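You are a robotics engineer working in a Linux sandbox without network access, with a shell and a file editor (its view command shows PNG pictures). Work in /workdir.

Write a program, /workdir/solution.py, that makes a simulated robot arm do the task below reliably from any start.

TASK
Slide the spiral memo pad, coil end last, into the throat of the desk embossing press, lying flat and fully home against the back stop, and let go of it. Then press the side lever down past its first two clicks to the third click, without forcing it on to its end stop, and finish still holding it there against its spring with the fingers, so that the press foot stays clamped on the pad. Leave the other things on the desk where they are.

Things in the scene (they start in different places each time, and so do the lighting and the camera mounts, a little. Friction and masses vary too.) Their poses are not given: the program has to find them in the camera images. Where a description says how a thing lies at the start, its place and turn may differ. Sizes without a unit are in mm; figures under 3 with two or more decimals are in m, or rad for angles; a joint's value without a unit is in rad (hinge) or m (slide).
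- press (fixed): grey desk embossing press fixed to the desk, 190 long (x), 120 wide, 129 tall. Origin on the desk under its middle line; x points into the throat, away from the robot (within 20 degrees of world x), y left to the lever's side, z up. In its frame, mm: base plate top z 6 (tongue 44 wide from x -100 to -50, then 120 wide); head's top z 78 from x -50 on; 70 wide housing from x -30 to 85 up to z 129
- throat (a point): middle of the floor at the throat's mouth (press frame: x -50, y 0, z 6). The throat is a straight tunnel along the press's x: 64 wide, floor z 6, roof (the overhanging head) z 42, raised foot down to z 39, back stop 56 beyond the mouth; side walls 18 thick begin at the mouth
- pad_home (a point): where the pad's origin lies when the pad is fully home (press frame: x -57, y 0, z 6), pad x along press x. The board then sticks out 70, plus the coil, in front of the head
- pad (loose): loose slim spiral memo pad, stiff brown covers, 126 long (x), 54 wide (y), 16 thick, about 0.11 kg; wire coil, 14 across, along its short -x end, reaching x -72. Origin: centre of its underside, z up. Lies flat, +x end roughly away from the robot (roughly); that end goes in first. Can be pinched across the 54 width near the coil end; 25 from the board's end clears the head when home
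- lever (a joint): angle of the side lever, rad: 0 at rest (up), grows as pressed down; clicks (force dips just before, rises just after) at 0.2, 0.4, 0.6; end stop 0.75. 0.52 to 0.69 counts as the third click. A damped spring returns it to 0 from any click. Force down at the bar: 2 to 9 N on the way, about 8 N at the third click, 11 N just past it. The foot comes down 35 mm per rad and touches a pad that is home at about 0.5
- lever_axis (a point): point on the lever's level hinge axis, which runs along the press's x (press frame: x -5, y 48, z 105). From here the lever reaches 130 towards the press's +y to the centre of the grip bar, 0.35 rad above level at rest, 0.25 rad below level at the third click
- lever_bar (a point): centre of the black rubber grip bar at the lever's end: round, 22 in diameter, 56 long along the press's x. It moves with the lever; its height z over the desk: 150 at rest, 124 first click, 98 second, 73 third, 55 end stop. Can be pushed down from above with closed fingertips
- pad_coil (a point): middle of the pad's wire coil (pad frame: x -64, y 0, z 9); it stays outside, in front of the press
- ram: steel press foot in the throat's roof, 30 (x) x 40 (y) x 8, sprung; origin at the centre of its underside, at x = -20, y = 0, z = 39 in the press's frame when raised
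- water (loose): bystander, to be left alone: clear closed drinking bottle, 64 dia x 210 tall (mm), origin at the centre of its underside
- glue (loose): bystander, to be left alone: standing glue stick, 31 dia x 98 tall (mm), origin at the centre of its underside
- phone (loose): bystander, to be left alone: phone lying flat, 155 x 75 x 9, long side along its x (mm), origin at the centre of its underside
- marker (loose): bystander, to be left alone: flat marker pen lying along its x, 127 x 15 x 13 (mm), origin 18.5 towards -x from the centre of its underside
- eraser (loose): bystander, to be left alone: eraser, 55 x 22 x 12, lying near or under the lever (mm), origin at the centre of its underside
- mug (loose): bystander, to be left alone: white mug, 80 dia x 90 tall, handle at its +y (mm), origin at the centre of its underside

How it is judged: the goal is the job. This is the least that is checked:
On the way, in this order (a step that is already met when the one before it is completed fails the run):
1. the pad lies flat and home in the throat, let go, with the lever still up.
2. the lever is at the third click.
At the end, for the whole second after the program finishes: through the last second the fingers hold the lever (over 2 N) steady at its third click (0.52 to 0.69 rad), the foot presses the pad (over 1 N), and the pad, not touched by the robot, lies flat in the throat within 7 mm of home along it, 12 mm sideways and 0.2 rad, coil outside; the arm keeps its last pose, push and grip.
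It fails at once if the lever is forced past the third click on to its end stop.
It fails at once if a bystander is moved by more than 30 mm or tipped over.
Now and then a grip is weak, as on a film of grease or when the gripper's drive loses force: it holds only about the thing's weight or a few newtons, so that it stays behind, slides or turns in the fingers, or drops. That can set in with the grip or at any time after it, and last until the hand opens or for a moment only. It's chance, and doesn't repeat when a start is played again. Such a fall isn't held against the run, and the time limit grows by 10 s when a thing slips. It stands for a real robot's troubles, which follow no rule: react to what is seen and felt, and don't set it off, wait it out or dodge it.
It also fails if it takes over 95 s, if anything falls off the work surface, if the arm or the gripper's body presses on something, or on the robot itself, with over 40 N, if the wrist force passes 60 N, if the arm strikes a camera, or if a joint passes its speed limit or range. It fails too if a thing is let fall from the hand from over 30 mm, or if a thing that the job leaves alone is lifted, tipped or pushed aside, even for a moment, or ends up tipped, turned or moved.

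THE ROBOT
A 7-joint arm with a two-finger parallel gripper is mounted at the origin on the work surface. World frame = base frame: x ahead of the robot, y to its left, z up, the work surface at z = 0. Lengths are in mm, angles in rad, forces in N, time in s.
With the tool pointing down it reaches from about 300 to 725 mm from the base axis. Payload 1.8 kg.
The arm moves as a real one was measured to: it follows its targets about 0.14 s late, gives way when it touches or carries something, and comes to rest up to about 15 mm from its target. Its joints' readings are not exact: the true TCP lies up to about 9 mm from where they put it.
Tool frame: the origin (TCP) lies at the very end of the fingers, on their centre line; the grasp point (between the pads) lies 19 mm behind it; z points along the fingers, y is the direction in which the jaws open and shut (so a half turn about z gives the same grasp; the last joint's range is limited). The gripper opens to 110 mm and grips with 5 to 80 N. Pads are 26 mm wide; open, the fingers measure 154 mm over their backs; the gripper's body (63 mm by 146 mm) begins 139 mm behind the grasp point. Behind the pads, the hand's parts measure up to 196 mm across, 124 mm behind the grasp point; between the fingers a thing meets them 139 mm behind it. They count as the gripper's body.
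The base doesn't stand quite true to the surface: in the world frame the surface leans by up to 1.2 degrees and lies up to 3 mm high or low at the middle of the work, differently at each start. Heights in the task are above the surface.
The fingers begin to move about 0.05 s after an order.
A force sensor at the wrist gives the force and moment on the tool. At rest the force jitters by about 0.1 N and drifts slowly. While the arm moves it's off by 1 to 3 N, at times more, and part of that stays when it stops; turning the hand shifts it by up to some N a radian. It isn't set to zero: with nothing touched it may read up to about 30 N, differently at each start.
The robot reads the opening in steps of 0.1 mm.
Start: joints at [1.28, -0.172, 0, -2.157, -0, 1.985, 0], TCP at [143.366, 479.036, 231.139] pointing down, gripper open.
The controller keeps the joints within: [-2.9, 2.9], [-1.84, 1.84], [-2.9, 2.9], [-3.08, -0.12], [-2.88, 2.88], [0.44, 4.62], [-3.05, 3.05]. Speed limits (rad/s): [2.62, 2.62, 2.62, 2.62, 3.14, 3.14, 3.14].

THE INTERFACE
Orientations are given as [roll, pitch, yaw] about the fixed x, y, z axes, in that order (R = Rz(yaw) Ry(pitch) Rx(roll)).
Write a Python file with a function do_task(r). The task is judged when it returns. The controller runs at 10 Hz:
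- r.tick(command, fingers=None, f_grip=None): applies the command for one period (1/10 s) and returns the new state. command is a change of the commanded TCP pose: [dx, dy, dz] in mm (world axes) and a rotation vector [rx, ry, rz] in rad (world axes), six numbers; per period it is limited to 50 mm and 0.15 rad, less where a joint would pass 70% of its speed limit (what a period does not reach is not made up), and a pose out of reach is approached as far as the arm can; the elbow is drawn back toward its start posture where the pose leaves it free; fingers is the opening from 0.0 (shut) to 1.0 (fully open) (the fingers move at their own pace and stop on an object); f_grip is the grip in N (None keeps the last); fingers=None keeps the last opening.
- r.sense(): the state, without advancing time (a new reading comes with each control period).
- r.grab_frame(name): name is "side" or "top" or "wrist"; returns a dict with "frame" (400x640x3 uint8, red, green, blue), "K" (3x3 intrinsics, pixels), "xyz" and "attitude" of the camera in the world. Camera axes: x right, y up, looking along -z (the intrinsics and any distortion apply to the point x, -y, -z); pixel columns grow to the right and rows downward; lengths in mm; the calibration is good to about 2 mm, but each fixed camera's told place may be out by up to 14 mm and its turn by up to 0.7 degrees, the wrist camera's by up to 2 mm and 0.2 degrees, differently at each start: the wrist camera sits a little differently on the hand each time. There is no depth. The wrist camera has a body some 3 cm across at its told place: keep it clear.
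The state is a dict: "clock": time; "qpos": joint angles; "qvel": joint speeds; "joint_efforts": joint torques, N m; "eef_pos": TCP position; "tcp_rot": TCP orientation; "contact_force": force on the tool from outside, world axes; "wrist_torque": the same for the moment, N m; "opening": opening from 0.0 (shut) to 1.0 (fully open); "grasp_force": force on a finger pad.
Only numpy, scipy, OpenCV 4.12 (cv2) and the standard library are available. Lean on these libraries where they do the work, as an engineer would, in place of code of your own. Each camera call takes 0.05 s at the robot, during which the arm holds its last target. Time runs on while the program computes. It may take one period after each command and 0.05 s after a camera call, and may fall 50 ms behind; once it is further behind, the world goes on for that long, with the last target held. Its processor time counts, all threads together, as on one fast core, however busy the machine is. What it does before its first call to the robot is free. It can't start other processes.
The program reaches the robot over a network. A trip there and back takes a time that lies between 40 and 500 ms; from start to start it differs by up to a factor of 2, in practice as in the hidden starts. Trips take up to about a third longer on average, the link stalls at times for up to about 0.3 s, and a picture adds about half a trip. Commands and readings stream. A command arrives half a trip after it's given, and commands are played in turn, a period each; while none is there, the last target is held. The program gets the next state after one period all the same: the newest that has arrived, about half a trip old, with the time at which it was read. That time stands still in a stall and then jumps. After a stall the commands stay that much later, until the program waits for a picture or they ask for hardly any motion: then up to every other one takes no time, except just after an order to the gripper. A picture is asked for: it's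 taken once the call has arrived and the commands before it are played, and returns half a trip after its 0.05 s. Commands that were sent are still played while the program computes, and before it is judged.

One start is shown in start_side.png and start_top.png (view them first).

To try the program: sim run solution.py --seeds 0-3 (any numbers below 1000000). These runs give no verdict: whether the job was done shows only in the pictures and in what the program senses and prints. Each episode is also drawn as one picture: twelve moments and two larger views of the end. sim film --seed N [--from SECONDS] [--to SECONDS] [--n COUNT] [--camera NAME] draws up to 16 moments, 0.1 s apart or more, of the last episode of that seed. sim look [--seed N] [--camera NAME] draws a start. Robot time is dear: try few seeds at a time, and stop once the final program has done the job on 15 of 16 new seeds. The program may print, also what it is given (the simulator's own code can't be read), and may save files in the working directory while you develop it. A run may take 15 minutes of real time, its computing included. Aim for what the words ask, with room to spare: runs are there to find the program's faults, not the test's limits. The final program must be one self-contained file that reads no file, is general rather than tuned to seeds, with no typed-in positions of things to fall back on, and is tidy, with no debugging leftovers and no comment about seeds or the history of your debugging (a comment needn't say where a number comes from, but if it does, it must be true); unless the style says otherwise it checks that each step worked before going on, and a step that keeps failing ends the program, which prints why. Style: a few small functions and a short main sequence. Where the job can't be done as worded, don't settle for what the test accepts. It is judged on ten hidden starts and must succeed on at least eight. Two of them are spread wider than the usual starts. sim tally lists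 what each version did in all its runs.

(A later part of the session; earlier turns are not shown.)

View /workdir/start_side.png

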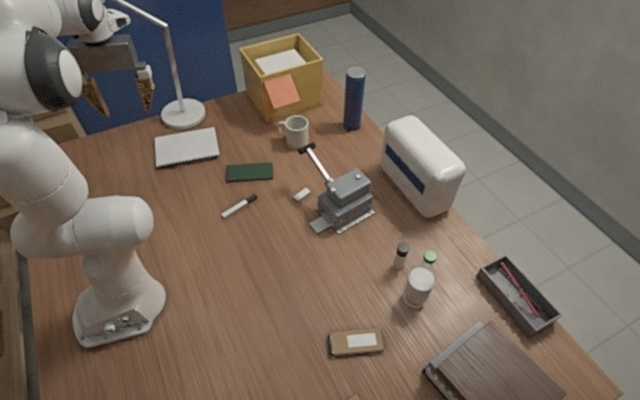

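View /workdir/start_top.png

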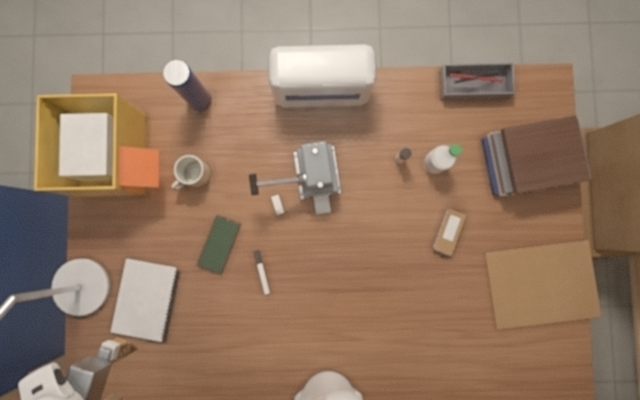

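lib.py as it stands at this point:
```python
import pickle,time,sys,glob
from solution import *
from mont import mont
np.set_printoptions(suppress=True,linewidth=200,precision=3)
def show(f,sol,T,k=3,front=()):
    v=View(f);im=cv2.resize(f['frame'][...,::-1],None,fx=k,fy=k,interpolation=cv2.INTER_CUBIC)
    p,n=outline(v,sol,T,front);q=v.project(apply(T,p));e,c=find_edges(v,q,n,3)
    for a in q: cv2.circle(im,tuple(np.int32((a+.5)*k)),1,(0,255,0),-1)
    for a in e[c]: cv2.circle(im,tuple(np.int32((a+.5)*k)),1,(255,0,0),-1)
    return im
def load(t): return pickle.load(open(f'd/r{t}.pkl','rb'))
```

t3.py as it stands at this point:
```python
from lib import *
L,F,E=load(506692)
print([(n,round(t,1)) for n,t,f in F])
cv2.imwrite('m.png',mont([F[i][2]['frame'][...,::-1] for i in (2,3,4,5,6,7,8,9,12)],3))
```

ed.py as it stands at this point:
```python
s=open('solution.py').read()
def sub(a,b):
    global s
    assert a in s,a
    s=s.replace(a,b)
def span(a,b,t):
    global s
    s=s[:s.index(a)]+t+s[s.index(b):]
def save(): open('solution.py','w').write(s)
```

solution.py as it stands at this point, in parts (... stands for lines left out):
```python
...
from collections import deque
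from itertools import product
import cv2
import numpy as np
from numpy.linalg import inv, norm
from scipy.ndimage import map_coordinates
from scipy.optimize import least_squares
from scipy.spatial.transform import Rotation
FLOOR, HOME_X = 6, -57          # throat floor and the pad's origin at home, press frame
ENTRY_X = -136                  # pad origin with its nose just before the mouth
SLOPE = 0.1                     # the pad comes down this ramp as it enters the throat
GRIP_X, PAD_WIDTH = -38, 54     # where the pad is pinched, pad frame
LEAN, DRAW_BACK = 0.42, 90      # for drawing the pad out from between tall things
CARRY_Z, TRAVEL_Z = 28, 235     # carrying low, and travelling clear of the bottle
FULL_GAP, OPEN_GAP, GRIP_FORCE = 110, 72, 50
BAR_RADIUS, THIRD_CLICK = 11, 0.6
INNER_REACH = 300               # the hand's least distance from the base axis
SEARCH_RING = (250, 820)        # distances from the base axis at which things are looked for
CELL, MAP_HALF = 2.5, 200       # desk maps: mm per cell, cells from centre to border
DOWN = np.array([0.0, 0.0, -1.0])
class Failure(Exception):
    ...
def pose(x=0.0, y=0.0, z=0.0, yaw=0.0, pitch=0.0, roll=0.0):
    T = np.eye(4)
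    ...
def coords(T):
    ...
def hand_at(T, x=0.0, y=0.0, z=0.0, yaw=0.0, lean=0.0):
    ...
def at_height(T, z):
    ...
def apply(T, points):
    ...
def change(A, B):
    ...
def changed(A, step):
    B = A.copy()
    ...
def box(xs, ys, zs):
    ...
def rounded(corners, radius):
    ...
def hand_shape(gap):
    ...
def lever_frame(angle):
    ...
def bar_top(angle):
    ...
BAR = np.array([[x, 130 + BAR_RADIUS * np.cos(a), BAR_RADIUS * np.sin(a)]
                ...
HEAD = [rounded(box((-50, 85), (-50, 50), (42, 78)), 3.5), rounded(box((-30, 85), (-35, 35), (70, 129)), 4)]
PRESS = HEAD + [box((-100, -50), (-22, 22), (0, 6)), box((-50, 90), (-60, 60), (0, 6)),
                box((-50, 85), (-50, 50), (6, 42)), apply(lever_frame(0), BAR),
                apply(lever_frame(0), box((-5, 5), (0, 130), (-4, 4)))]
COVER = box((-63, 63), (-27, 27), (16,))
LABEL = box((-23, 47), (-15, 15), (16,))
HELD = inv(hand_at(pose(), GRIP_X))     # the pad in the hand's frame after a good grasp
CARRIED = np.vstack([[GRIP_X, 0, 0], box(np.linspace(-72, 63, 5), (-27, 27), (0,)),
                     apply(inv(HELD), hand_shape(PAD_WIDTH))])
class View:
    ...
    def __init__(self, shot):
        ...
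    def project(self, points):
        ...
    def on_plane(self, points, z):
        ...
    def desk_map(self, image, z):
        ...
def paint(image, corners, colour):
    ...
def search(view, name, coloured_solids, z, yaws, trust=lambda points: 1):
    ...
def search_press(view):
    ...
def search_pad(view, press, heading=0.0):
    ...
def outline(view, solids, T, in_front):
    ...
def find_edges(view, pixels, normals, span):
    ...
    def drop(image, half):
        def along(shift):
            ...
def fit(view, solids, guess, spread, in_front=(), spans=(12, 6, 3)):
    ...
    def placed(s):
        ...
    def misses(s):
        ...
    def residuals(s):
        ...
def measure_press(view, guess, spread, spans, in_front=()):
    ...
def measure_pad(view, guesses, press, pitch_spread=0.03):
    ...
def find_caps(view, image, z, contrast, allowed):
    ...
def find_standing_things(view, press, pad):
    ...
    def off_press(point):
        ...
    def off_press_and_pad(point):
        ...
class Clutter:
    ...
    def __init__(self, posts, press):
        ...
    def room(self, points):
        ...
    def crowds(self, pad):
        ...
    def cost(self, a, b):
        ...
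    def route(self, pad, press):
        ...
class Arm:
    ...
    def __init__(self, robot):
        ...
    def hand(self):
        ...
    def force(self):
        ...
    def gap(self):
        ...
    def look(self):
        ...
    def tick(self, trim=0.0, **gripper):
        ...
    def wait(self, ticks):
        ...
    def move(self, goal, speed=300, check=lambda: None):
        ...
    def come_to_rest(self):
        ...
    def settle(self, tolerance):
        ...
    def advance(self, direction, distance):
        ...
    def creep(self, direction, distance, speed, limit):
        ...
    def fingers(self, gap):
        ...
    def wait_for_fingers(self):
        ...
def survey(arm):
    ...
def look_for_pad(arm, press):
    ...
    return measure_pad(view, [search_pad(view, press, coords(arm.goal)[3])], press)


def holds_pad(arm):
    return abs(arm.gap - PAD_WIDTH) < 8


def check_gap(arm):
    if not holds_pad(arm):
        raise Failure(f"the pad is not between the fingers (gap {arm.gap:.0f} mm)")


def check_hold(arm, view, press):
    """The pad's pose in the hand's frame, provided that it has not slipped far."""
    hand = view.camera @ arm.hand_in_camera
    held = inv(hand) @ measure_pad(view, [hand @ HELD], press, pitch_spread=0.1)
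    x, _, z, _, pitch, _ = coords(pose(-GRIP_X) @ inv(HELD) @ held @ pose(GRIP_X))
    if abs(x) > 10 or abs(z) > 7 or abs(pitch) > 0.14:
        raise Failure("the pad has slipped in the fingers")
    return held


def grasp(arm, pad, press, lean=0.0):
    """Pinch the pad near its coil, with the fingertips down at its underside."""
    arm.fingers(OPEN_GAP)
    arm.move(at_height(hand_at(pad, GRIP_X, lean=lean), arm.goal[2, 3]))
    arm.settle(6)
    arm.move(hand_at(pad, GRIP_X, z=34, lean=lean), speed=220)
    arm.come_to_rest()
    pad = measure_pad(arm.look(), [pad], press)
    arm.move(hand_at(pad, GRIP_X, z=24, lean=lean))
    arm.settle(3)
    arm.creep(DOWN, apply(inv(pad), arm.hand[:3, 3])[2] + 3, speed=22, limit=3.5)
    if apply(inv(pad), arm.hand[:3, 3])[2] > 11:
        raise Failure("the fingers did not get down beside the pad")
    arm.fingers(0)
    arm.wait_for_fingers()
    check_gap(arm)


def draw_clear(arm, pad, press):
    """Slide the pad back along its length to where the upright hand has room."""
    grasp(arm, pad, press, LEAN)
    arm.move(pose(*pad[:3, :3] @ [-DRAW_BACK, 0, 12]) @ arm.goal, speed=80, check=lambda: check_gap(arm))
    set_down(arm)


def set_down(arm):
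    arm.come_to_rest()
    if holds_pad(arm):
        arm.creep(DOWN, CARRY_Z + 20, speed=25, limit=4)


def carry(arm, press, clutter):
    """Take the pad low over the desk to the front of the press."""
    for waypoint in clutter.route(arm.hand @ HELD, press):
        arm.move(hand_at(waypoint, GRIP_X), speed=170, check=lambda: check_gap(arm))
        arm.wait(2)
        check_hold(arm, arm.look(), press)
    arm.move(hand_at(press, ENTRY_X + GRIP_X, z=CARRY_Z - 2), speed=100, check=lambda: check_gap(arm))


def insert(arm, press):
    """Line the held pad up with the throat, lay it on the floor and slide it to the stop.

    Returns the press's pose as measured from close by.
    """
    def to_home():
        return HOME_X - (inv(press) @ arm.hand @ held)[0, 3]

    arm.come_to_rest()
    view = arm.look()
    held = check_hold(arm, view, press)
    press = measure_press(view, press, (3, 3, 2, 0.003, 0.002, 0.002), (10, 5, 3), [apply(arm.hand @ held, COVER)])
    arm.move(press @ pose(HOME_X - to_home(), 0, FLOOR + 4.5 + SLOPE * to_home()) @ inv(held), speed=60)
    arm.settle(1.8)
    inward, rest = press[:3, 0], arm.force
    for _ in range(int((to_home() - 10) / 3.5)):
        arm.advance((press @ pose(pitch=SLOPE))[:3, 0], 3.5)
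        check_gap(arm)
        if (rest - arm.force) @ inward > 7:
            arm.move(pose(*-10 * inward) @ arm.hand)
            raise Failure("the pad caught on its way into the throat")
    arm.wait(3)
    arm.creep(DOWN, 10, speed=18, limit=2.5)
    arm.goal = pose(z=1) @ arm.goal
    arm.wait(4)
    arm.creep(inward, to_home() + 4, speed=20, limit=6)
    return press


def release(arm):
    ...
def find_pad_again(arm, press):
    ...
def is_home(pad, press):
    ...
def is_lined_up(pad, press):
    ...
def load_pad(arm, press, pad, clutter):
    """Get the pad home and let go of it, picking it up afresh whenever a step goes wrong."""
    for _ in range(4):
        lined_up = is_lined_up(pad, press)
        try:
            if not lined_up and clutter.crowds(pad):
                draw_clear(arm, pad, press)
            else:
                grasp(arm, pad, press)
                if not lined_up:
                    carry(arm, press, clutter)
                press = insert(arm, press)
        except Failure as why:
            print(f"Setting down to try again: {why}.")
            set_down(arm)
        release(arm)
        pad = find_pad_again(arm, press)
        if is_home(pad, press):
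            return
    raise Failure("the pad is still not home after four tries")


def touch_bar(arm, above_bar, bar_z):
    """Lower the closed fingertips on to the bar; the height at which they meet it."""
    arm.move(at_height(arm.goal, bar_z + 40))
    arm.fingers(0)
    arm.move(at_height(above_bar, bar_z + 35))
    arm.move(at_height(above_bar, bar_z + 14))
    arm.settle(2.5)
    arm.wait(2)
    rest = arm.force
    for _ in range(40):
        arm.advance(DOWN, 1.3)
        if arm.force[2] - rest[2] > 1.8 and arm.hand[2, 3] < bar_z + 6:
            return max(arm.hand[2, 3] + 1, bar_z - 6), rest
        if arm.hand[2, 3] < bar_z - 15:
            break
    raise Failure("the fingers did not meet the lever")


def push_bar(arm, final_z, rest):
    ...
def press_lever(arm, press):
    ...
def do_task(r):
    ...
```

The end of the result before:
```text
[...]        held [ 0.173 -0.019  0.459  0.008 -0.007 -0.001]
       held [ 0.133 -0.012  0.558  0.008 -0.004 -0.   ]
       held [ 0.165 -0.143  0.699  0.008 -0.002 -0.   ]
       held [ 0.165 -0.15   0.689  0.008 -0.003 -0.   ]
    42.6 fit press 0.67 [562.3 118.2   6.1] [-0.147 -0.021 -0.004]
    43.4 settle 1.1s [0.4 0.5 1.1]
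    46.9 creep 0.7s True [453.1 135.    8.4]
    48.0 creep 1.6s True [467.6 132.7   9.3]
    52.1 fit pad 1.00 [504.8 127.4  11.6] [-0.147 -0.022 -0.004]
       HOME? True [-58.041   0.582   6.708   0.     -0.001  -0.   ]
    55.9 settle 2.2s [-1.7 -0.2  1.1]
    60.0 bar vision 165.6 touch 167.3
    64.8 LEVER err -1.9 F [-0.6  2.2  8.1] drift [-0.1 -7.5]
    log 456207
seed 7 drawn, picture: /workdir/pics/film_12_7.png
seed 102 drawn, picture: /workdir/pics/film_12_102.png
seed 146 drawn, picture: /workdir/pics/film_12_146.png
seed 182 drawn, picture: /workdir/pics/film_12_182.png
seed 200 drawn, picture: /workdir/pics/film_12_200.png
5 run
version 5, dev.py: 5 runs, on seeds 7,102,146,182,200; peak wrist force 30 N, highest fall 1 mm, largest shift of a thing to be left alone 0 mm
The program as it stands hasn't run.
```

```bash
cd /workdir; cat > t3.py <<'E'
from lib import *
ims=[]
for t,ws,ii in((466713,[(11,13),(14.5,19.5),(52.5,58.7)],(5,7,8)),(456207,[(11.6,14),(22.8,25)],(5,8,11))):
    L,F,E=load(t);print([(n,round(t,1)) for n,t,f in F])
    ims+=[F[i][2]['frame'][...,::-1] for i in ii]
    for c,s in L:
        if any(a<s['clock']<b for a,b in ws): print('%.1f'%s['clock'],s['eef_pos'].round(1),s['contact_force'].round(1),round(s['opening']*110,1),round(s['grasp_force'],1),s['qpos'][3].round(2))
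cv2.imwrite('m.png',mont(ims,3))
E
python3 t3.py
```

View /workdir/m.png

```text
[('wrist', 0), ('top', 0), ('wrist', 3.6), ('wrist', 5.2), ('wrist', 8.6), ('wrist', 12.6), ('wrist', 14.8), ('wrist', 16.9), ('wrist', 21.7), ('wrist', 26.5), ('wrist', 31.3), ('wrist', 32.4), ('wrist', 34.1), ('wrist', 35.5), ('wrist', 46.3), ('wrist', 58.6), ('side', 58.6), ('top', 58.6)]
11.1 [ 481.8 -221.7    3.9] [ 5.1 -3.2 -0.3] 72.1 0.0 -2.29
11.2 [ 481.8 -221.8    1.8] [ 4.9 -2.7 -0.3] 72.1 0.0 -2.29
11.3 [ 481.9 -221.9   -0.3] [ 4.1 -2.8  3.6] 72.1 2.5 -2.29
11.4 [ 482.  -221.9   -0.5] [ 3.3 -2.9  5.5] 72.1 3.1 -2.29
11.5 [ 482.1 -221.9   -0.5] [ 3.1 -2.9  5.5] 72.1 3.1 -2.29
11.6 [ 482.2 -221.5   -0.5] [ 5.3 -0.9  5.1] 65.2 2.9 -2.29
11.7 [ 483.  -220.1   -0.5] [ 3.6 -3.9  3.9] 51.3 53.0 -2.29
11.8 [ 482.9 -220.4   -0.5] [ 4.3 -2.8  4.4] 51.3 52.4 -2.29
11.9 [ 482.9 -220.4   -0.5] [ 4.1 -2.9  4.4] 51.3 52.3 -2.29
12.0 [ 482.9 -220.3   -0.5] [ 4.1 -2.8  4.4] 51.3 52.2 -2.29
12.1 [ 482.9 -220.3   -0.5] [ 4.1 -2.8  4.5] 51.3 52.1 -2.29
12.2 [ 482.9 -220.3   -0.4] [ 4.2 -3.   4.5] 51.3 52.1 -2.29
12.3 [ 482.9 -220.3   -0.4] [ 4.1 -3.1  3.2] 51.3 51.9 -2.29
12.4 [ 483.1 -220.4   -0.1] [ 4.2 -3.5 -0.2] 51.3 50.8 -2.29
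12.5 [ 483.2 -220.4    1. ] [ 5.2 -3.7 -2.5] 51.3 50.0 -2.29
12.6 [ 483.2 -219.9    4.9] [ 4.3 -3.7 -2.1] 51.3 50.0 -2.29
14.6 [ 300.2 -292.7   18.2] [ 4.5 -2.8 -2.9] 49.8 50.0 -2.64
14.7 [ 288.7 -296.1   18.6] [ 4.  -3.2 -2. ] 49.8 50.0 -2.65
14.8 [ 281.  -298.1   18.9] [ 3.1 -3.5 -1.3] 49.8 50.0 -2.67
15.2 [ 276.7 -298.3   19.6] [ 5.  -3.7 -2.2] 49.8 50.0 -2.68
15.3 [ 276.8 -298.2   19.6] [ 4.9 -3.5 -2.2] 49.8 50.0 -2.68
15.4 [ 276.8 -298.1   19.6] [ 4.7 -3.8 -2. ] 49.8 50.0 -2.68
15.5 [ 276.9 -297.2   19.3] [ 4.6 -4.  -2.4] 49.8 50.0 -2.68
15.6 [ 277.3 -293.8   18.7] [ 5.3 -4.3 -2.1] 49.8 50.0 -2.69
15.7 [ 277.9 -286.4   17.8] [ 5.2 -3.3 -2.8] 49.8 50.0 -2.7
15.8 [ 278.7 -275.    17.1] [ 5.6 -4.8 -3.4] 49.8 50.0 -2.72
15.9 [ 279.4 -260.2   16.6] [ 5.6 -4.9 -2.2] 49.8 50.0 -2.75
16.0 [ 279.8 -244.4   16.4] [ 5.5 -3.6 -1.9] 49.8 50.0 -2.78
16.1 [ 280.6 -223.1   16.5] [ 4.2 -6.1 -2.6] 49.8 50.0 -2.82
16.2 [ 282.3 -200.9   16.7] [ 3.5 -4.2 -2.4] 49.8 50.0 -2.86
16.3 [ 284.7 -177.5   16.9] [ 3.9 -4.2 -1.8] 49.8 50.0 -2.89
16.4 [ 286.9 -154.6   17.1] [ 7.2 -3.1 -1.5] 49.8 50.0 -2.92
16.5 [ 288.8 -133.4   17.3] [ 4.1 -3.  -1.8] 49.8 50.0 -2.95
16.6 [ 289.6 -117.3   17.6] [  0.8 -15.7  -1.4] 49.8 50.8 -2.97
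16.7 [ 289.8 -114.    19.5] [  2.6 -17.5  -3.1] 49.8 50.7 -2.99
16.8 [ 289.8 -110.9   21. ] [  2.7 -20.7  -4.3] 49.8 51.1 -3.0
16.9 [ 289.8 -108.4   21.7] [  2.5 -21.1  -4.4] 49.8 51.5 -3.0
17.4 [ 289.6 -106.6   22. ] [  2.6 -21.7  -4.4] 49.8 51.5 -3.01
17.5 [ 289.6 -106.5   22. ] [  2.4 -21.2  -4.3] 49.8 51.5 -3.01
17.6 [ 289.6 -106.5   22. ] [  2.3 -21.3  -4.3] 49.8 51.5 -3.01
17.7 [ 289.6 -106.5   21.9] [  2.3 -21.3  -4. ] 49.8 51.5 -3.01
17.8 [ 289.6 -106.5   22. ] [  2.5 -21.2  -4. ] 49.8 51.5 -3.01
17.9 [ 289.6 -106.5   21.9] [  2.5 -21.4  -4.3] 49.8 51.5 -3.01
18.0 [ 289.6 -106.4   21.9] [  2.  -22.3  -4.2] 49.8 51.5 -3.01
18.1 [ 289.5 -105.9   21.3] [  0.7 -24.   -3.5] 49.8 51.8 -3.01
18.2 [ 289.3 -105.1   20.2] [  0.4 -25.3  -2.9] 49.8 52.1 -3.02
18.3 [ 289.1 -104.3   19. ] [ -0.2 -26.5  -2.4] 49.8 52.4 -3.02
18.4 [ 288.8 -103.3   17.7] [ -1.6 -28.8  -1.7] 49.8 52.8 -3.03
18.5 [ 288.6 -102.4   16.5] [ -1.2 -30.4  -1.3] 49.8 53.2 -3.04
18.6 [ 288.  -100.7   15.3] [ -2.3 -31.   -1. ] 49.8 53.8 -3.04
18.7 [287.4 -99.   14. ] [ -2.8 -30.4  -1. ] 49.9 54.4 -3.05
18.8 [287.3 -98.3  12.9] [ -3.6 -31.4   0.4] 49.9 54.9 -3.05
18.9 [287.1 -98.3  11.6] [ -4.3 -31.5   0.6] 49.9 54.9 -3.05
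19.0 [286.7 -97.9   9.7] [ -4.2 -31.1   0.9] 49.9 54.9 -3.05
19.1 [285.7 -95.    7.2] [ 3.5 -8.2 -3.4] 56.8 1.2 -3.05
19.2 [286.7 -73.5   6.6] [ 3.8 -4.6 -2. ] 70.1 0.3 -3.05
19.3 [290.9 -56.5   8.2] [ 5.1 -1.4 -2.2] 71.8 0.1 -3.04
19.4 [293.3 -49.7   9.2] [ 4.5 -3.  -0.8] 71.9 0.1 -3.03
19.5 [293.5 -49.    9.3] [ 4.9 -3.3 -1. ] 71.9 0.1 -3.03
52.6 [498.2  84.4 172.6] [ 4.5 -3.8 -0.8] 0.5 0.0 -2.24
52.7 [497.9  84.4 172.1] [ 4.7 -3.3 -0.8] 0.5 0.0 -2.24
52.8 [497.5  84.4 171.2] [ 4.5 -4.  -0.7] 0.5 0.0 -2.25
52.9 [497.2  84.4 170.2] [ 4.6 -3.5 -1. ] 0.5 0.0 -2.25
53.0 [496.8  84.4 169.1] [ 4.8 -3.4 -0.7] 0.5 0.0 -2.25
53.1 [496.5  84.4 168.1] [ 5.1 -3.5 -0.9] 0.5 0.0 -2.25
53.2 [496.3  84.5 167.1] [ 4.8 -3.7 -0.6] 0.5 0.0 -2.26
53.3 [496.   84.5 166.2] [ 4.9 -3.5 -0.6] 0.5 0.0 -2.26
53.4 [495.8  84.6 165.3] [ 5.  -3.3 -0.7] 0.5 0.0 -2.26
53.5 [495.6  84.6 164.5] [ 4.9 -3.7 -0.4] 0.5 0.0 -2.27
53.6 [495.6  84.6 163.7] [ 5.  -3.4  0. ] 0.5 0.3 -2.27
53.7 [495.8  84.7 163.4] [ 4.5 -3.9  0.2] 0.5 0.5 -2.27
53.8 [495.8  84.7 163.1] [ 4.5 -3.7  0.9] 0.5 0.7 -2.27
53.9 [495.9  84.7 162.9] [ 4.5 -3.8  1.3] 0.5 0.9 -2.27
54.0 [495.9  84.7 162.6] [ 4.3 -4.1  1.6] 0.5 1.2 -2.27
54.1 [496.   84.8 162.4] [ 4.  -4.1  2.1] 0.5 1.4 -2.27
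54.2 [496.   84.8 162.1] [ 3.9 -3.8  2.8] 0.5 1.5 -2.27
54.3 [496.1  84.9 161.3] [ 4.2 -3.3  3.2] 0.5 1.8 -2.27
54.4 [496.1  85.2 160.2] [ 3.7 -3.3  3.7] 0.5 2.1 -2.28
54.5 [496.2  85.5 159. ] [ 4.  -2.7  4.2] 0.5 2.4 -2.28
54.6 [496.2  85.7 157.9] [ 3.5 -2.9  5.2] 0.5 2.7 -2.29
54.7 [496.3  86.1 156.7] [ 3.1 -2.4  5.4] 0.5 3.0 -2.29
54.8 [496.4  86.4 155.2] [ 3.2 -2.   6. ] 0.5 3.2 -2.29
54.9 [496.5  86.9 153.5] [ 3.6 -2.3  5.9] 0.5 3.3 -2.29
55.0 [496.6  87.5 151.5] [ 3.5 -1.6  5.8] 0.5 3.1 -2.3
55.1 [496.6  88.4 148.7] [ 3.5 -1.2  3.7] 0.5 2.4 -2.3
55.2 [496.5  89.5 144.6] [ 3.4 -1.1  2.5] 0.5 1.5 -2.31
55.3 [496.6  90.6 139.7] [ 4.2 -0.4  3. ] 0.5 1.9 -2.31
55.4 [496.9  91.6 136.2] [ 3.9 -0.8  4.3] 0.5 2.6 -2.31
55.5 [497.1  91.9 134.7] [ 3.8 -0.3  5.2] 0.5 2.9 -2.31
55.6 [497.1  92.  134.1] [ 3.6 -0.2  5.3] 0.5 3.1 -2.31
55.7 [497.2  92.2 133.2] [ 3.  -0.8  6.3] 0.5 3.3 -2.32
55.8 [497.2  92.4 132. ] [ 3.1 -0.5  7. ] 0.5 3.6 -2.32
55.9 [497.3  92.7 130.4] [ 3.2 -0.5  7.4] 0.5 3.8 -2.32
56.0 [497.3  93.  128.5] [ 3.  -0.1  7.5] 0.5 3.9 -2.33
56.1 [497.3  93.3 126.4] [3.1 0.3 6.9] 0.5 3.8 -2.33
56.2 [497.3  93.6 123.8] [2.9 0.6 6.3] 0.5 3.2 -2.33
56.3 [497.3  93.9 120. ] [4.1 0.7 4.4] 0.5 2.2 -2.33
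56.4 [497.2  94.  115. ] [3.8 1.  2.5] 0.5 2.0 -2.34
56.5 [497.4  94.1 110.7] [3.8 1.1 5.3] 0.5 2.9 -2.34
56.6 [497.6  94.2 108.5] [3.7 0.6 6. ] 0.5 3.4 -2.34
56.7 [497.6  94.2 107.8] [2.6 0.6 6.8] 0.5 3.6 -2.34
56.8 [497.6  94.3 107.1] [2.9 0.1 6.8] 0.5 3.8 -2.34
56.9 [497.6  94.2 106. ] [2.9 0.6 7.5] 0.5 4.0 -2.35
57.0 [497.7  94.3 104.5] [2.6 0.5 8.4] 0.5 4.3 -2.35
57.1 [497.7  94.2 102.6] [2.7 0.8 8.3] 0.5 4.4 -2.35
57.2 [497.7  94.2 100.4] [3.2 0.2 8.1] 0.5 4.2 -2.35
57.3 [497.7  94.1  97.8] [2.8 0.3 6.4] 0.5 3.6 -2.36
57.4 [497.6  94.1  94.4] [ 3.5 -0.2  5.9] 0.5 3.1 -2.36
57.5 [497.5  94.   90.7] [ 4.7 -1.9  4.8] 0.5 2.8 -2.36
57.6 [497.5  93.6  87.5] [ 4.8 -1.5  5.6] 0.5 3.3 -2.36
57.7 [497.6  93.3  86. ] [ 3.5 -1.3  6.7] 0.5 3.6 -2.36
57.8 [497.6  93.3  85.7] [ 3.2 -1.5  7.1] 0.5 3.7 -2.36
57.9 [497.6  93.3  85.7] [ 3.1 -1.4  7.1] 0.5 3.7 -2.36
58.0 [497.6  93.3  85.7] [ 3.1 -1.5  7.1] 0.5 3.7 -2.36
58.1 [497.6  93.3  85.7] [ 3.3 -1.5  7. ] 0.5 3.7 -2.36
58.2 [497.6  93.3  85.7] [ 3.2 -1.6  7. ] 0.5 3.7 -2.36
58.3 [497.6  93.3  85.7] [ 3.1 -1.6  7.1] 0.5 3.7 -2.36
58.4 [497.6  93.3  85.7] [ 3.1 -1.4  7.2] 0.5 3.7 -2.36
58.5 [497.6  93.3  85.7] [ 3.2 -1.4  7.1] 0.5 3.7 -2.36
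58.6 [497.6  93.3  85.7] [ 3.2 -1.6  7. ] 0.5 3.7 -2.36
[('wrist', 0), ('top', 0), ('wrist', 3.4), ('wrist', 5.8), ('wrist', 9.4), ('wrist', 13.2), ('wrist', 17.0), ('wrist', 20.2), ('wrist', 24.3), ('wrist', 28.2), ('wrist', 31.9), ('wrist', 36.3), ('wrist', 37.9), ('wrist', 41.1), ('wrist', 42.6), ('wrist', 52.1), ('wrist', 64.8), ('side', 64.8), ('top', 64.8)]
11.7 [ 528.8 -236.2   12.6] [2.2 9.8 9.1] 72.1 0.0 -2.11
11.8 [ 528.9 -236.2   10.4] [2.4 9.4 9.6] 72.1 0.0 -2.11
11.8 [ 528.9 -236.2    8.2] [3.  9.4 8.9] 72.1 0.0 -2.11
11.9 [ 529.1 -236.3    6.2] [ 2.1  9.9 13.4] 71.9 2.5 -2.11
12.1 [ 529.2 -236.4    6.1] [ 1.3 10.8 14.7] 71.9 3.0 -2.11
12.2 [ 529.2 -236.4    6. ] [ 1.1 10.8 15.2] 71.9 3.2 -2.11
12.2 [ 529.9 -237.9    6.4] [ 3.5  8.4 11.4] 60.5 1.0 -2.11
12.3 [ 530.1 -238.8    6.5] [ 2.7  9.3 10.9] 51.3 50.7 -2.11
12.4 [ 530.1 -238.8    6.5] [ 2.1  9.4 12.4] 51.3 50.7 -2.11
12.6 [ 530.3 -238.5    6.4] [2.4 9.4 9.9] 53.1 5.7 -2.11
12.7 [ 530.4 -238.1    6.4] [ 2.5  9.3 10.1] 53.2 5.0 -2.11
12.8 [ 530.4 -238.     6.4] [ 2.7  9.2 10. ] 53.2 5.0 -2.11
12.8 [ 530.4 -238.     6.4] [ 2.8  9.2 10.2] 53.2 5.0 -2.11
12.9 [ 530.4 -238.     6.3] [ 2.8  9.3 10.2] 53.2 5.0 -2.11
13.1 [ 530.6 -238.1    6.6] [2.2 9.3 8.7] 53.2 4.8 -2.11
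13.2 [ 531.2 -238.     8.8] [3.  9.3 7.5] 53.1 4.9 -2.11
13.2 [ 532.  -237.9   14.5] [2.3 9.7 7. ] 52.7 4.9 -2.11
13.7 [ 534.3 -237.7   28.7] [ 2.8 10.1  8.8] 0.5 0.0 -2.1
13.8 [ 534.2 -237.5   28.7] [3.  9.9 9. ] 0.5 0.0 -2.1
13.9 [ 534.2 -237.5   28.7] [2.8 9.9 8.7] 0.5 0.0 -2.1
14.0 [ 534.2 -237.5   28.7] [2.9 9.9 8.9] 0.5 0.0 -2.1
22.8 [ 529.  -232.     7.7] [ 3.  10.   8.9] 72.1 0.0 -2.12
22.9 [ 529.1 -232.3    5.7] [ 2.1 10.7 12. ] 71.9 1.8 -2.12
23.0 [ 529.2 -232.3    5.5] [ 1.7 11.  13.3] 71.9 2.2 -2.12
23.1 [ 529.2 -232.3    5.5] [ 1.9 10.9 13.3] 71.9 2.2 -2.12
23.2 [ 529.2 -232.3    5.3] [ 1.7 11.1 14.3] 71.9 2.7 -2.12
23.3 [ 529.5 -233.3    5.4] [ 3.5  9.2 13.1] 60.5 2.3 -2.12
23.4 [ 529.8 -234.6    5.6] [ 2.8 10.2 12.3] 50.0 50.7 -2.12
23.5 [ 529.9 -234.4    5.6] [ 2.6 10.  12. ] 50.0 50.7 -2.12
23.6 [ 529.9 -234.4    5.6] [ 2.7 10.1 12.4] 53.0 8.8 -2.12
23.7 [ 529.9 -234.4    5.6] [ 2.7  9.8 12.4] 53.1 7.6 -2.12
23.8 [ 529.9 -234.4    5.6] [ 2.7  9.9 12.5] 53.1 7.5 -2.12
23.9 [ 529.9 -234.4    5.6] [ 2.7 10.  12.5] 53.1 7.5 -2.12
24.0 [ 529.9 -234.4    5.6] [ 2.7 10.1 12.6] 53.1 7.5 -2.12
24.1 [ 530.1 -234.5    6. ] [ 2.5 10.4 10.6] 53.1 6.9 -2.12
24.2 [ 530.4 -234.6    7.8] [ 3.1 10.1  8.1] 52.9 7.4 -2.12
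24.3 [ 530.6 -234.6   12. ] [ 2.6 10.8  7.6] 52.5 7.5 -2.12
24.8 [ 532.5 -236.1   25.1] [2.9 9.9 8.7] 0.5 0.0 -2.11
24.9 [ 532.3 -236.    25.1] [2.9 9.8 8.6] 0.5 0.0 -2.11
25.0 [ 532.3 -236.    25.1] [ 2.9 10.   8.6] 0.5 0.0 -2.11
```

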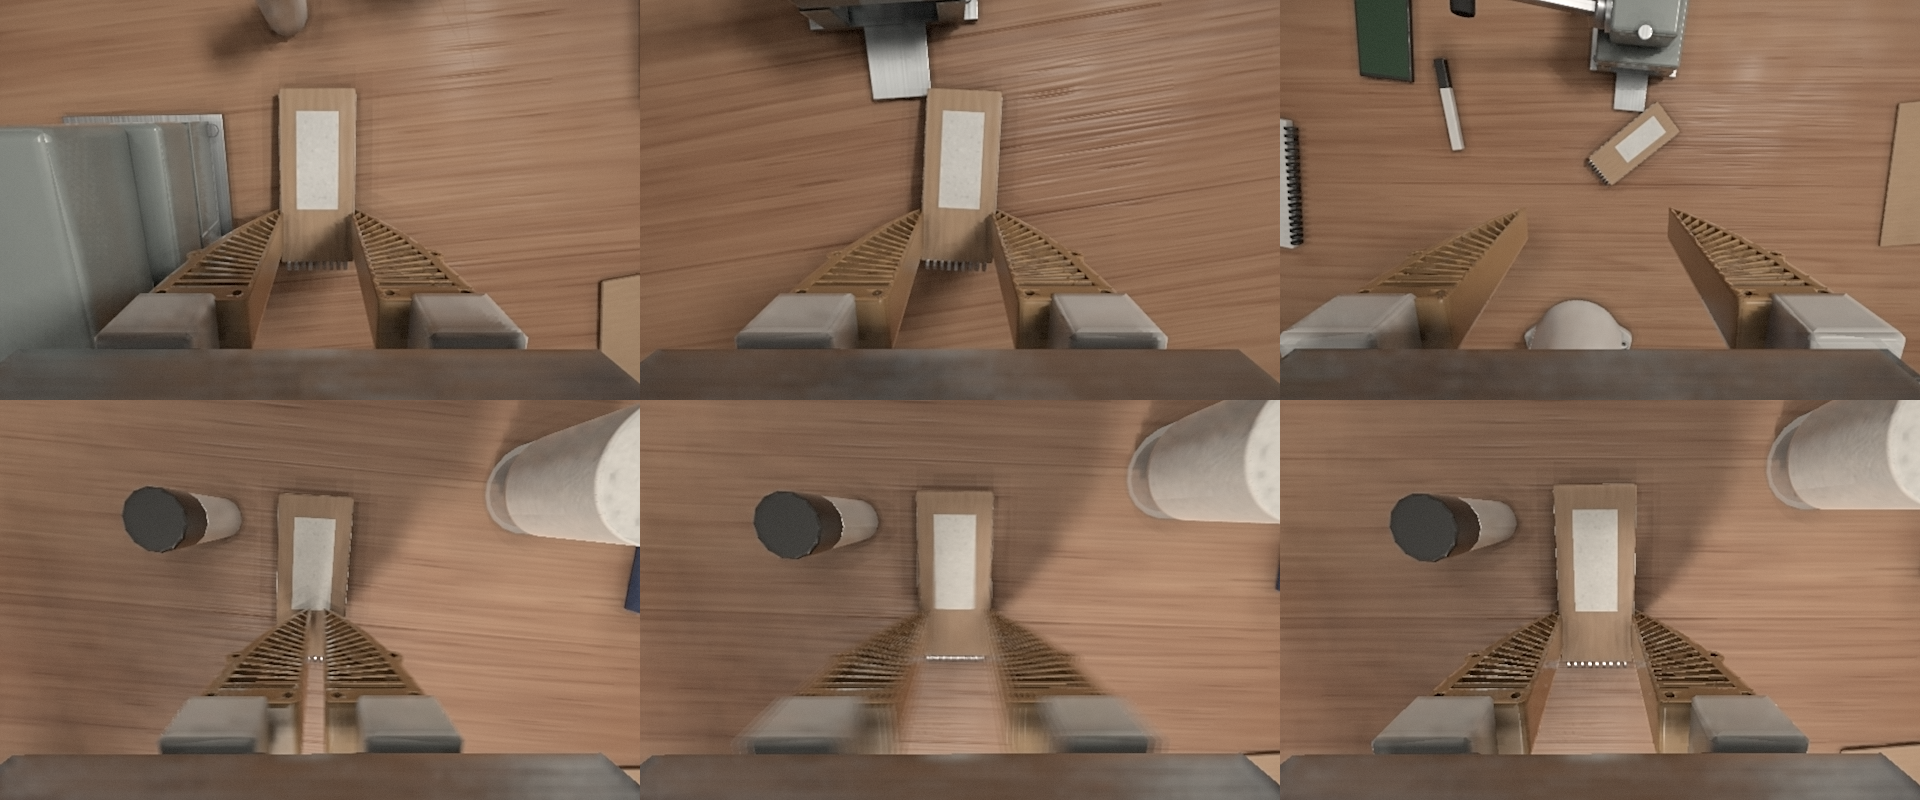

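```bash
cd /workdir; python3 - <<'E'
from ed import *
sub("or abs(pitch) > 0.14:","or not -0.16 < pitch < 0.075:")
span("def carry(","def insert(",'''def carry(arm, press, clutter):
    """Take the pad low over the desk to the front of the press."""
    def check():
        check_gap(arm)
        if norm(arm.force - rest) > 10:
            raise Failure("the pad ran into something")

    lifted, *waypoints = clutter.route(arm.hand @ HELD, press)
    arm.move(hand_at(lifted, GRIP_X))
    arm.settle(5)
    check_hold(arm, arm.look(), press)
    for waypoint in waypoints:
        rest = arm.force
        arm.move(hand_at(waypoint, GRIP_X), speed=170, check=check)
        arm.wait(2)
        check_hold(arm, arm.look(), press)
    arm.move(hand_at(press, ENTRY_X + GRIP_X, z=CARRY_Z - 2), speed=100, check=check)


''')
sub('''def set_down(arm):
    arm.come_to_rest()
''','''def set_down(arm):
    """Stop pushing against anything, and lower the pad if it is still held."""
    arm.come_to_rest()
    arm.move(arm.hand)
    arm.wait(3)
''')
sub('''    hand = view.camera @ arm.hand_in_camera
''','''    check_gap(arm)
    hand = view.camera @ arm.hand_in_camera
''')
sub("for _ in range(4):\n        lined_up","for _ in range(6):\n        lined_up");sub("after four tries","after six tries")
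sub("bar_z + 14","bar_z + 17");sub("< bar_z + 6:","< bar_z + 10:");sub("for _ in range(40):\n        arm.advance(DOWN, 1.3)","for _ in range(45):\n        arm.advance(DOWN, 1.4)")
save()
E
cat > inj.py <<'E'

_t2=do_task
def do_task(r):
    import os
    n=len(os.listdir('/workdir/inj')); open(f'/workdir/inj/{n}','w').close(); done=[]
    print('INJECT',n)
    oc,om,oa=Arm.creep,Arm.move,Arm.advance
    def creep(a,d,dist,speed,limit):
        if n==0 and limit==6 and not done: done.append(1); return False
        return oc(a,d,dist,speed,limit)
    cnt=[0]
    def adv(a,d,dist):
        if n in(1,3) and dist==3.5:
            cnt[0]+=1
            if cnt[0]==(1 if n==1 else 10): a.fingers(72)
        oa(a,d,dist)
    def move(a,g,speed=300,check=lambda:None):
        def c():
            if n==2 and speed==170:
                cnt[0]+=1
                if cnt[0]==12: a.fingers(72)
            check()
        om(a,g,speed,c)
    Arm.creep,Arm.move,Arm.advance=creep,move,adv
    _t2(r)
E
mkdir -p inj; cat solution.py hooks.py inj.py > dev.py; for s in 199 149 170 217; do sim run dev.py --seeds $s | grep -v settle; done; sim tally | tail -2
```

```text
seed 199: ran (60.19 s, 0.97 s of it while the program computed)
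  peaks (forces smoothed over 0.04 s; joint_speed as a share of its limit): {'wrist_N': 10.14, 'joint_speed': 0.33}
  printed:
    INJECT 0
    3.7 fit press 0.69 [660.5  56.2   3.8] [-0.171 -0.015 -0.021]
    6.1 fit pad 1.00 [ 390.2 -325.8    3.5] [-1.092 -0.003 -0.   ]
    10.1 fit pad 1.00 [ 389.3 -325.7    7.2] [-1.092 -0.005  0.   ]
    11.8 creep 1.6s True [ 370.7 -290.9    5.7]
       held [ 0.533 -1.18   0.475  0.002 -0.017 -0.   ]
       held [ 0.559 -1.364  0.461  0.002 -0.02  -0.   ]
       held [ 0.55  -1.36   0.435  0.002 -0.02  -0.   ]
    20.6 fit press 0.53 [661.2  54.9   6.3] [-0.173 -0.014 -0.018]
    25.4 creep 0.8s True [554.9  73.8  10. ]
    26.6 creep 0.0s False [555.2  73.8  10. ]
    28.9 fit pad 1.00 [593.6  66.   11.7] [-0.163 -0.015 -0.018]
       HOME? False [-68.404  -0.878   6.374   0.01   -0.001  -0.   ]
    31.6 fit pad 1.00 [593.7  65.9  11.3] [-0.162 -0.016 -0.019]
    33.3 creep 1.8s False [556.   73.1   6. ]
       held [-1.076 -1.343  5.296  0.009  0.014 -0.   ]
    36.2 fit press 0.64 [660.1  54.8   3.5] [-0.173 -0.013 -0.012]
    39.4 creep 1.3s True [550.2  72.4   3.7]
    41.1 creep 2.3s True [567.1  71.8   4.7]
    45.8 fit pad 1.00 [603.9  64.1  10.4] [-0.17  -0.012 -0.011]
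       HOME? True [-56.837  -0.584   7.635   0.003   0.001   0.   ]
    52.7 bar vision 160.7 touch 165.1
    57.5 LEVER err -2.2 F [-0.7  1.6  8.6] drift [-4.6 -7.8]
    log 484368
seed 199 drawn, picture: /workdir/pics/film_13_199.png
1 run
seed 149: ran (70.17 s, 1.02 s of it while the program computed)
  peaks (forces smoothed over 0.04 s; joint_speed as a share of its limit): {'wrist_N': 14.4, 'joint_speed': 0.43}
  printed:
    INJECT 1
    3.7 fit press 0.78 [485.  -44.6   3.2] [0.159 0.002 0.016]
    6.0 fit pad 1.00 [ 411.2 -337.1   -0. ] [ 0.605  0.    -0.   ]
    10.6 fit pad 1.00 [ 410.8 -336.3   -0.2] [ 0.606  0.002 -0.   ]
    14.0 creep 2.2s True [ 376.3 -355.2   -2.7]
       held [ 1.448 -0.021  1.588 -0.023 -0.007  0.   ]
       held [ 1.407 -0.066  1.61  -0.023 -0.005  0.001]
       held [ 1.307 -0.139  1.848 -0.023  0.003  0.001]
       held [ 1.35  -0.112  1.688 -0.024 -0.001  0.   ]
    23.2 fit press 0.62 [485.8 -46.    3.9] [0.16  0.002 0.014]
    Setting down to try again: the pad is not between the fingers (gap 71 mm).
    30.9 fit pad 1.00 [342.3 -69.4   6.3] [ 0.104 -0.027  0.015]
    30.9 fit pad 1.00 [342.3 -69.4   6.2] [ 0.104 -0.025  0.015]
       HOME? False [-144.894   -1.876    2.807   -0.055   -0.03    -0.   ]
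    33.9 fit pad 1.00 [342.5 -69.3   6.1] [ 0.103 -0.048  0.015]
    36.4 creep 1.8s False [308.3 -72.6   0.9]
       held [-4.669 -0.034  3.458  0.003 -0.047  0.001]
       held [-4.696 -0.033  3.453  0.003 -0.046  0.001]
       held [-4.647 -0.04   3.561  0.002 -0.051  0.   ]
    43.1 fit press 0.57 [485.4 -46.    3.2] [0.159 0.003 0.015]
    48.4 creep 0.8s True [385.8 -61.2   4.8]
    49.6 creep 1.8s True [396.3 -59.7   5.3]
    53.8 fit pad 1.00 [428.9 -55.    9.8] [0.158 0.002 0.015]
       HOME? True [-57.249   0.098   6.454  -0.001  -0.001  -0.   ]
    62.6 bar vision 166.4 touch 164.5
    67.2 LEVER err -1.7 F [-3.   0.9  8.7] drift [ 1.2 -7.2]
    log 464183
seed 149 drawn, picture: /workdir/pics/film_14_149.png
1 run
seed 170: ran (61.37 s, 1.05 s of it while the program computed)
  peaks (forces smoothed over 0.04 s; joint_speed as a share of its limit): {'wrist_N': 9.98, 'joint_speed': 0.31}
  printed:
    INJECT 2
    3.6 fit press 0.76 [560.2 -49.4   4.2] [0.283 0.002 0.013]
    6.1 fit pad 1.00 [ 460.  -311.1    2.5] [-0.97  -0.005  0.   ]
    9.8 fit pad 1.00 [ 458.8 -311.1    4.5] [-0.97  -0.009 -0.   ]
    11.5 creep 1.5s True [ 437.3 -279.3    4.4]
       held [-0.261  0.693 -0.091 -0.004 -0.006 -0.   ]
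    Setting down to try again: the pad is not between the fingers (gap 70 mm).
    21.4 fit pad 1.00 [ 407.2 -149.3    2.2] [ 0.001 -0.004 -0.   ]
       HOME? False [-174.737  -53.308   -1.698   -0.281   -0.01    -0.012]
    25.8 fit pad 1.00 [ 406.5 -149.     4.1] [ 0.003 -0.007 -0.   ]
    27.5 creep 1.5s True [ 368.1 -147.9    3.9]
       held [-1.015  0.657 -0.186 -0.003  0.004  0.   ]
       held [-1.006  0.658 -0.212 -0.003  0.002 -0.   ]
       held [-1.017  0.648 -0.17  -0.003  0.003  0.   ]
    34.1 fit press 0.57 [560.3 -51.5   5.8] [0.285 0.002 0.01 ]
    40.2 creep 0.9s True [451.2 -81.4  10.7]
    41.5 creep 1.8s True [469.6 -76.3  11.5]
    45.7 fit pad 1.00 [504.6 -66.3  11.7] [0.286 0.002 0.01 ]
       HOME? True [-57.627   1.501   5.768   0.     -0.     -0.   ]
    54.2 bar vision 166.9 touch 164.7
    58.8 LEVER err -0.8 F [-3.2  0.9  8.1] drift [ 2.6 -5.9]
    log 499111
seed 170 drawn, picture: /workdir/pics/film_15_170.png
1 run
seed 217: ran (62.78 s, 0.84 s of it while the program computed)
  peaks (forces smoothed over 0.04 s; joint_speed as a share of its limit): {'wrist_N': 10.74, 'joint_speed': 0.46}
  printed:
    INJECT 3
    3.6 fit press 0.71 [634.6  34.7   5.6] [ 0.112 -0.     0.004]
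    5.6 fit pad 1.00 [ 522.3 -103.6    3.5] [ 0.853 -0.002 -0.   ]
    9.4 fit pad 1.00 [ 521.7 -103.5    7.7] [0.859 0.008 0.   ]
    13.0 creep 2.1s True [ 491.  -131.1    8. ]
       held [ 2.128 -1.203 -1.193 -0.005  0.011 -0.   ]
       held [ 2.279 -1.338 -2.059 -0.005 -0.001  0.   ]
       held [ 2.27  -1.348 -2.048 -0.005 -0.     0.   ]
       held [ 2.317 -1.363 -2.105 -0.005 -0.004  0.   ]
    21.6 fit press 0.69 [635.8  33.    6. ] [ 0.115 -0.001  0.002]
    Setting down to try again: the pad is not between the fingers (gap 68 mm).
    28.6 fit pad 1.00 [527.4  20.4  11.7] [ 0.116 -0.021  0.004]
    28.6 fit pad 1.00 [527.4  20.4  11.7] [ 0.116 -0.019  0.004]
       HOME? False [-108.143   -2.212    6.139    0.004   -0.02    -0.   ]
    31.1 fit pad 1.00 [527.7  20.5  10.7] [ 0.115 -0.048  0.004]
    33.6 creep 1.7s True [487.   15.7   5.9]
       held [ 3.49  -1.152  1.558  0.025 -0.082 -0.   ]
    36.4 fit press 0.77 [635.4  33.4   3.9] [ 0.114 -0.001  0.004]
    39.9 creep 0.7s True [526.3  21.9  10.2]
    41.0 creep 1.8s True [536.6  23.4  11.5]
    45.1 fit pad 1.00 [578.   26.7  11.5] [ 0.112 -0.     0.004]
       HOME? True [-57.746  -0.108   7.655  -0.002   0.     -0.   ]
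    55.3 bar vision 166.9 touch 165.2
    60.1 LEVER err -3.7 F [-3.1  0.6 10.3] drift [ 3.3 -6.5]
    log 478109
seed 217 drawn, picture: /workdir/pics/film_16_217.png
1 run
version 6, dev.py: 4 runs, on seeds 149,170,199,217; peak wrist force 14 N, highest fall 14 mm, largest shift of a thing to be left alone 0 mm
The program as it stands hasn't run.
```

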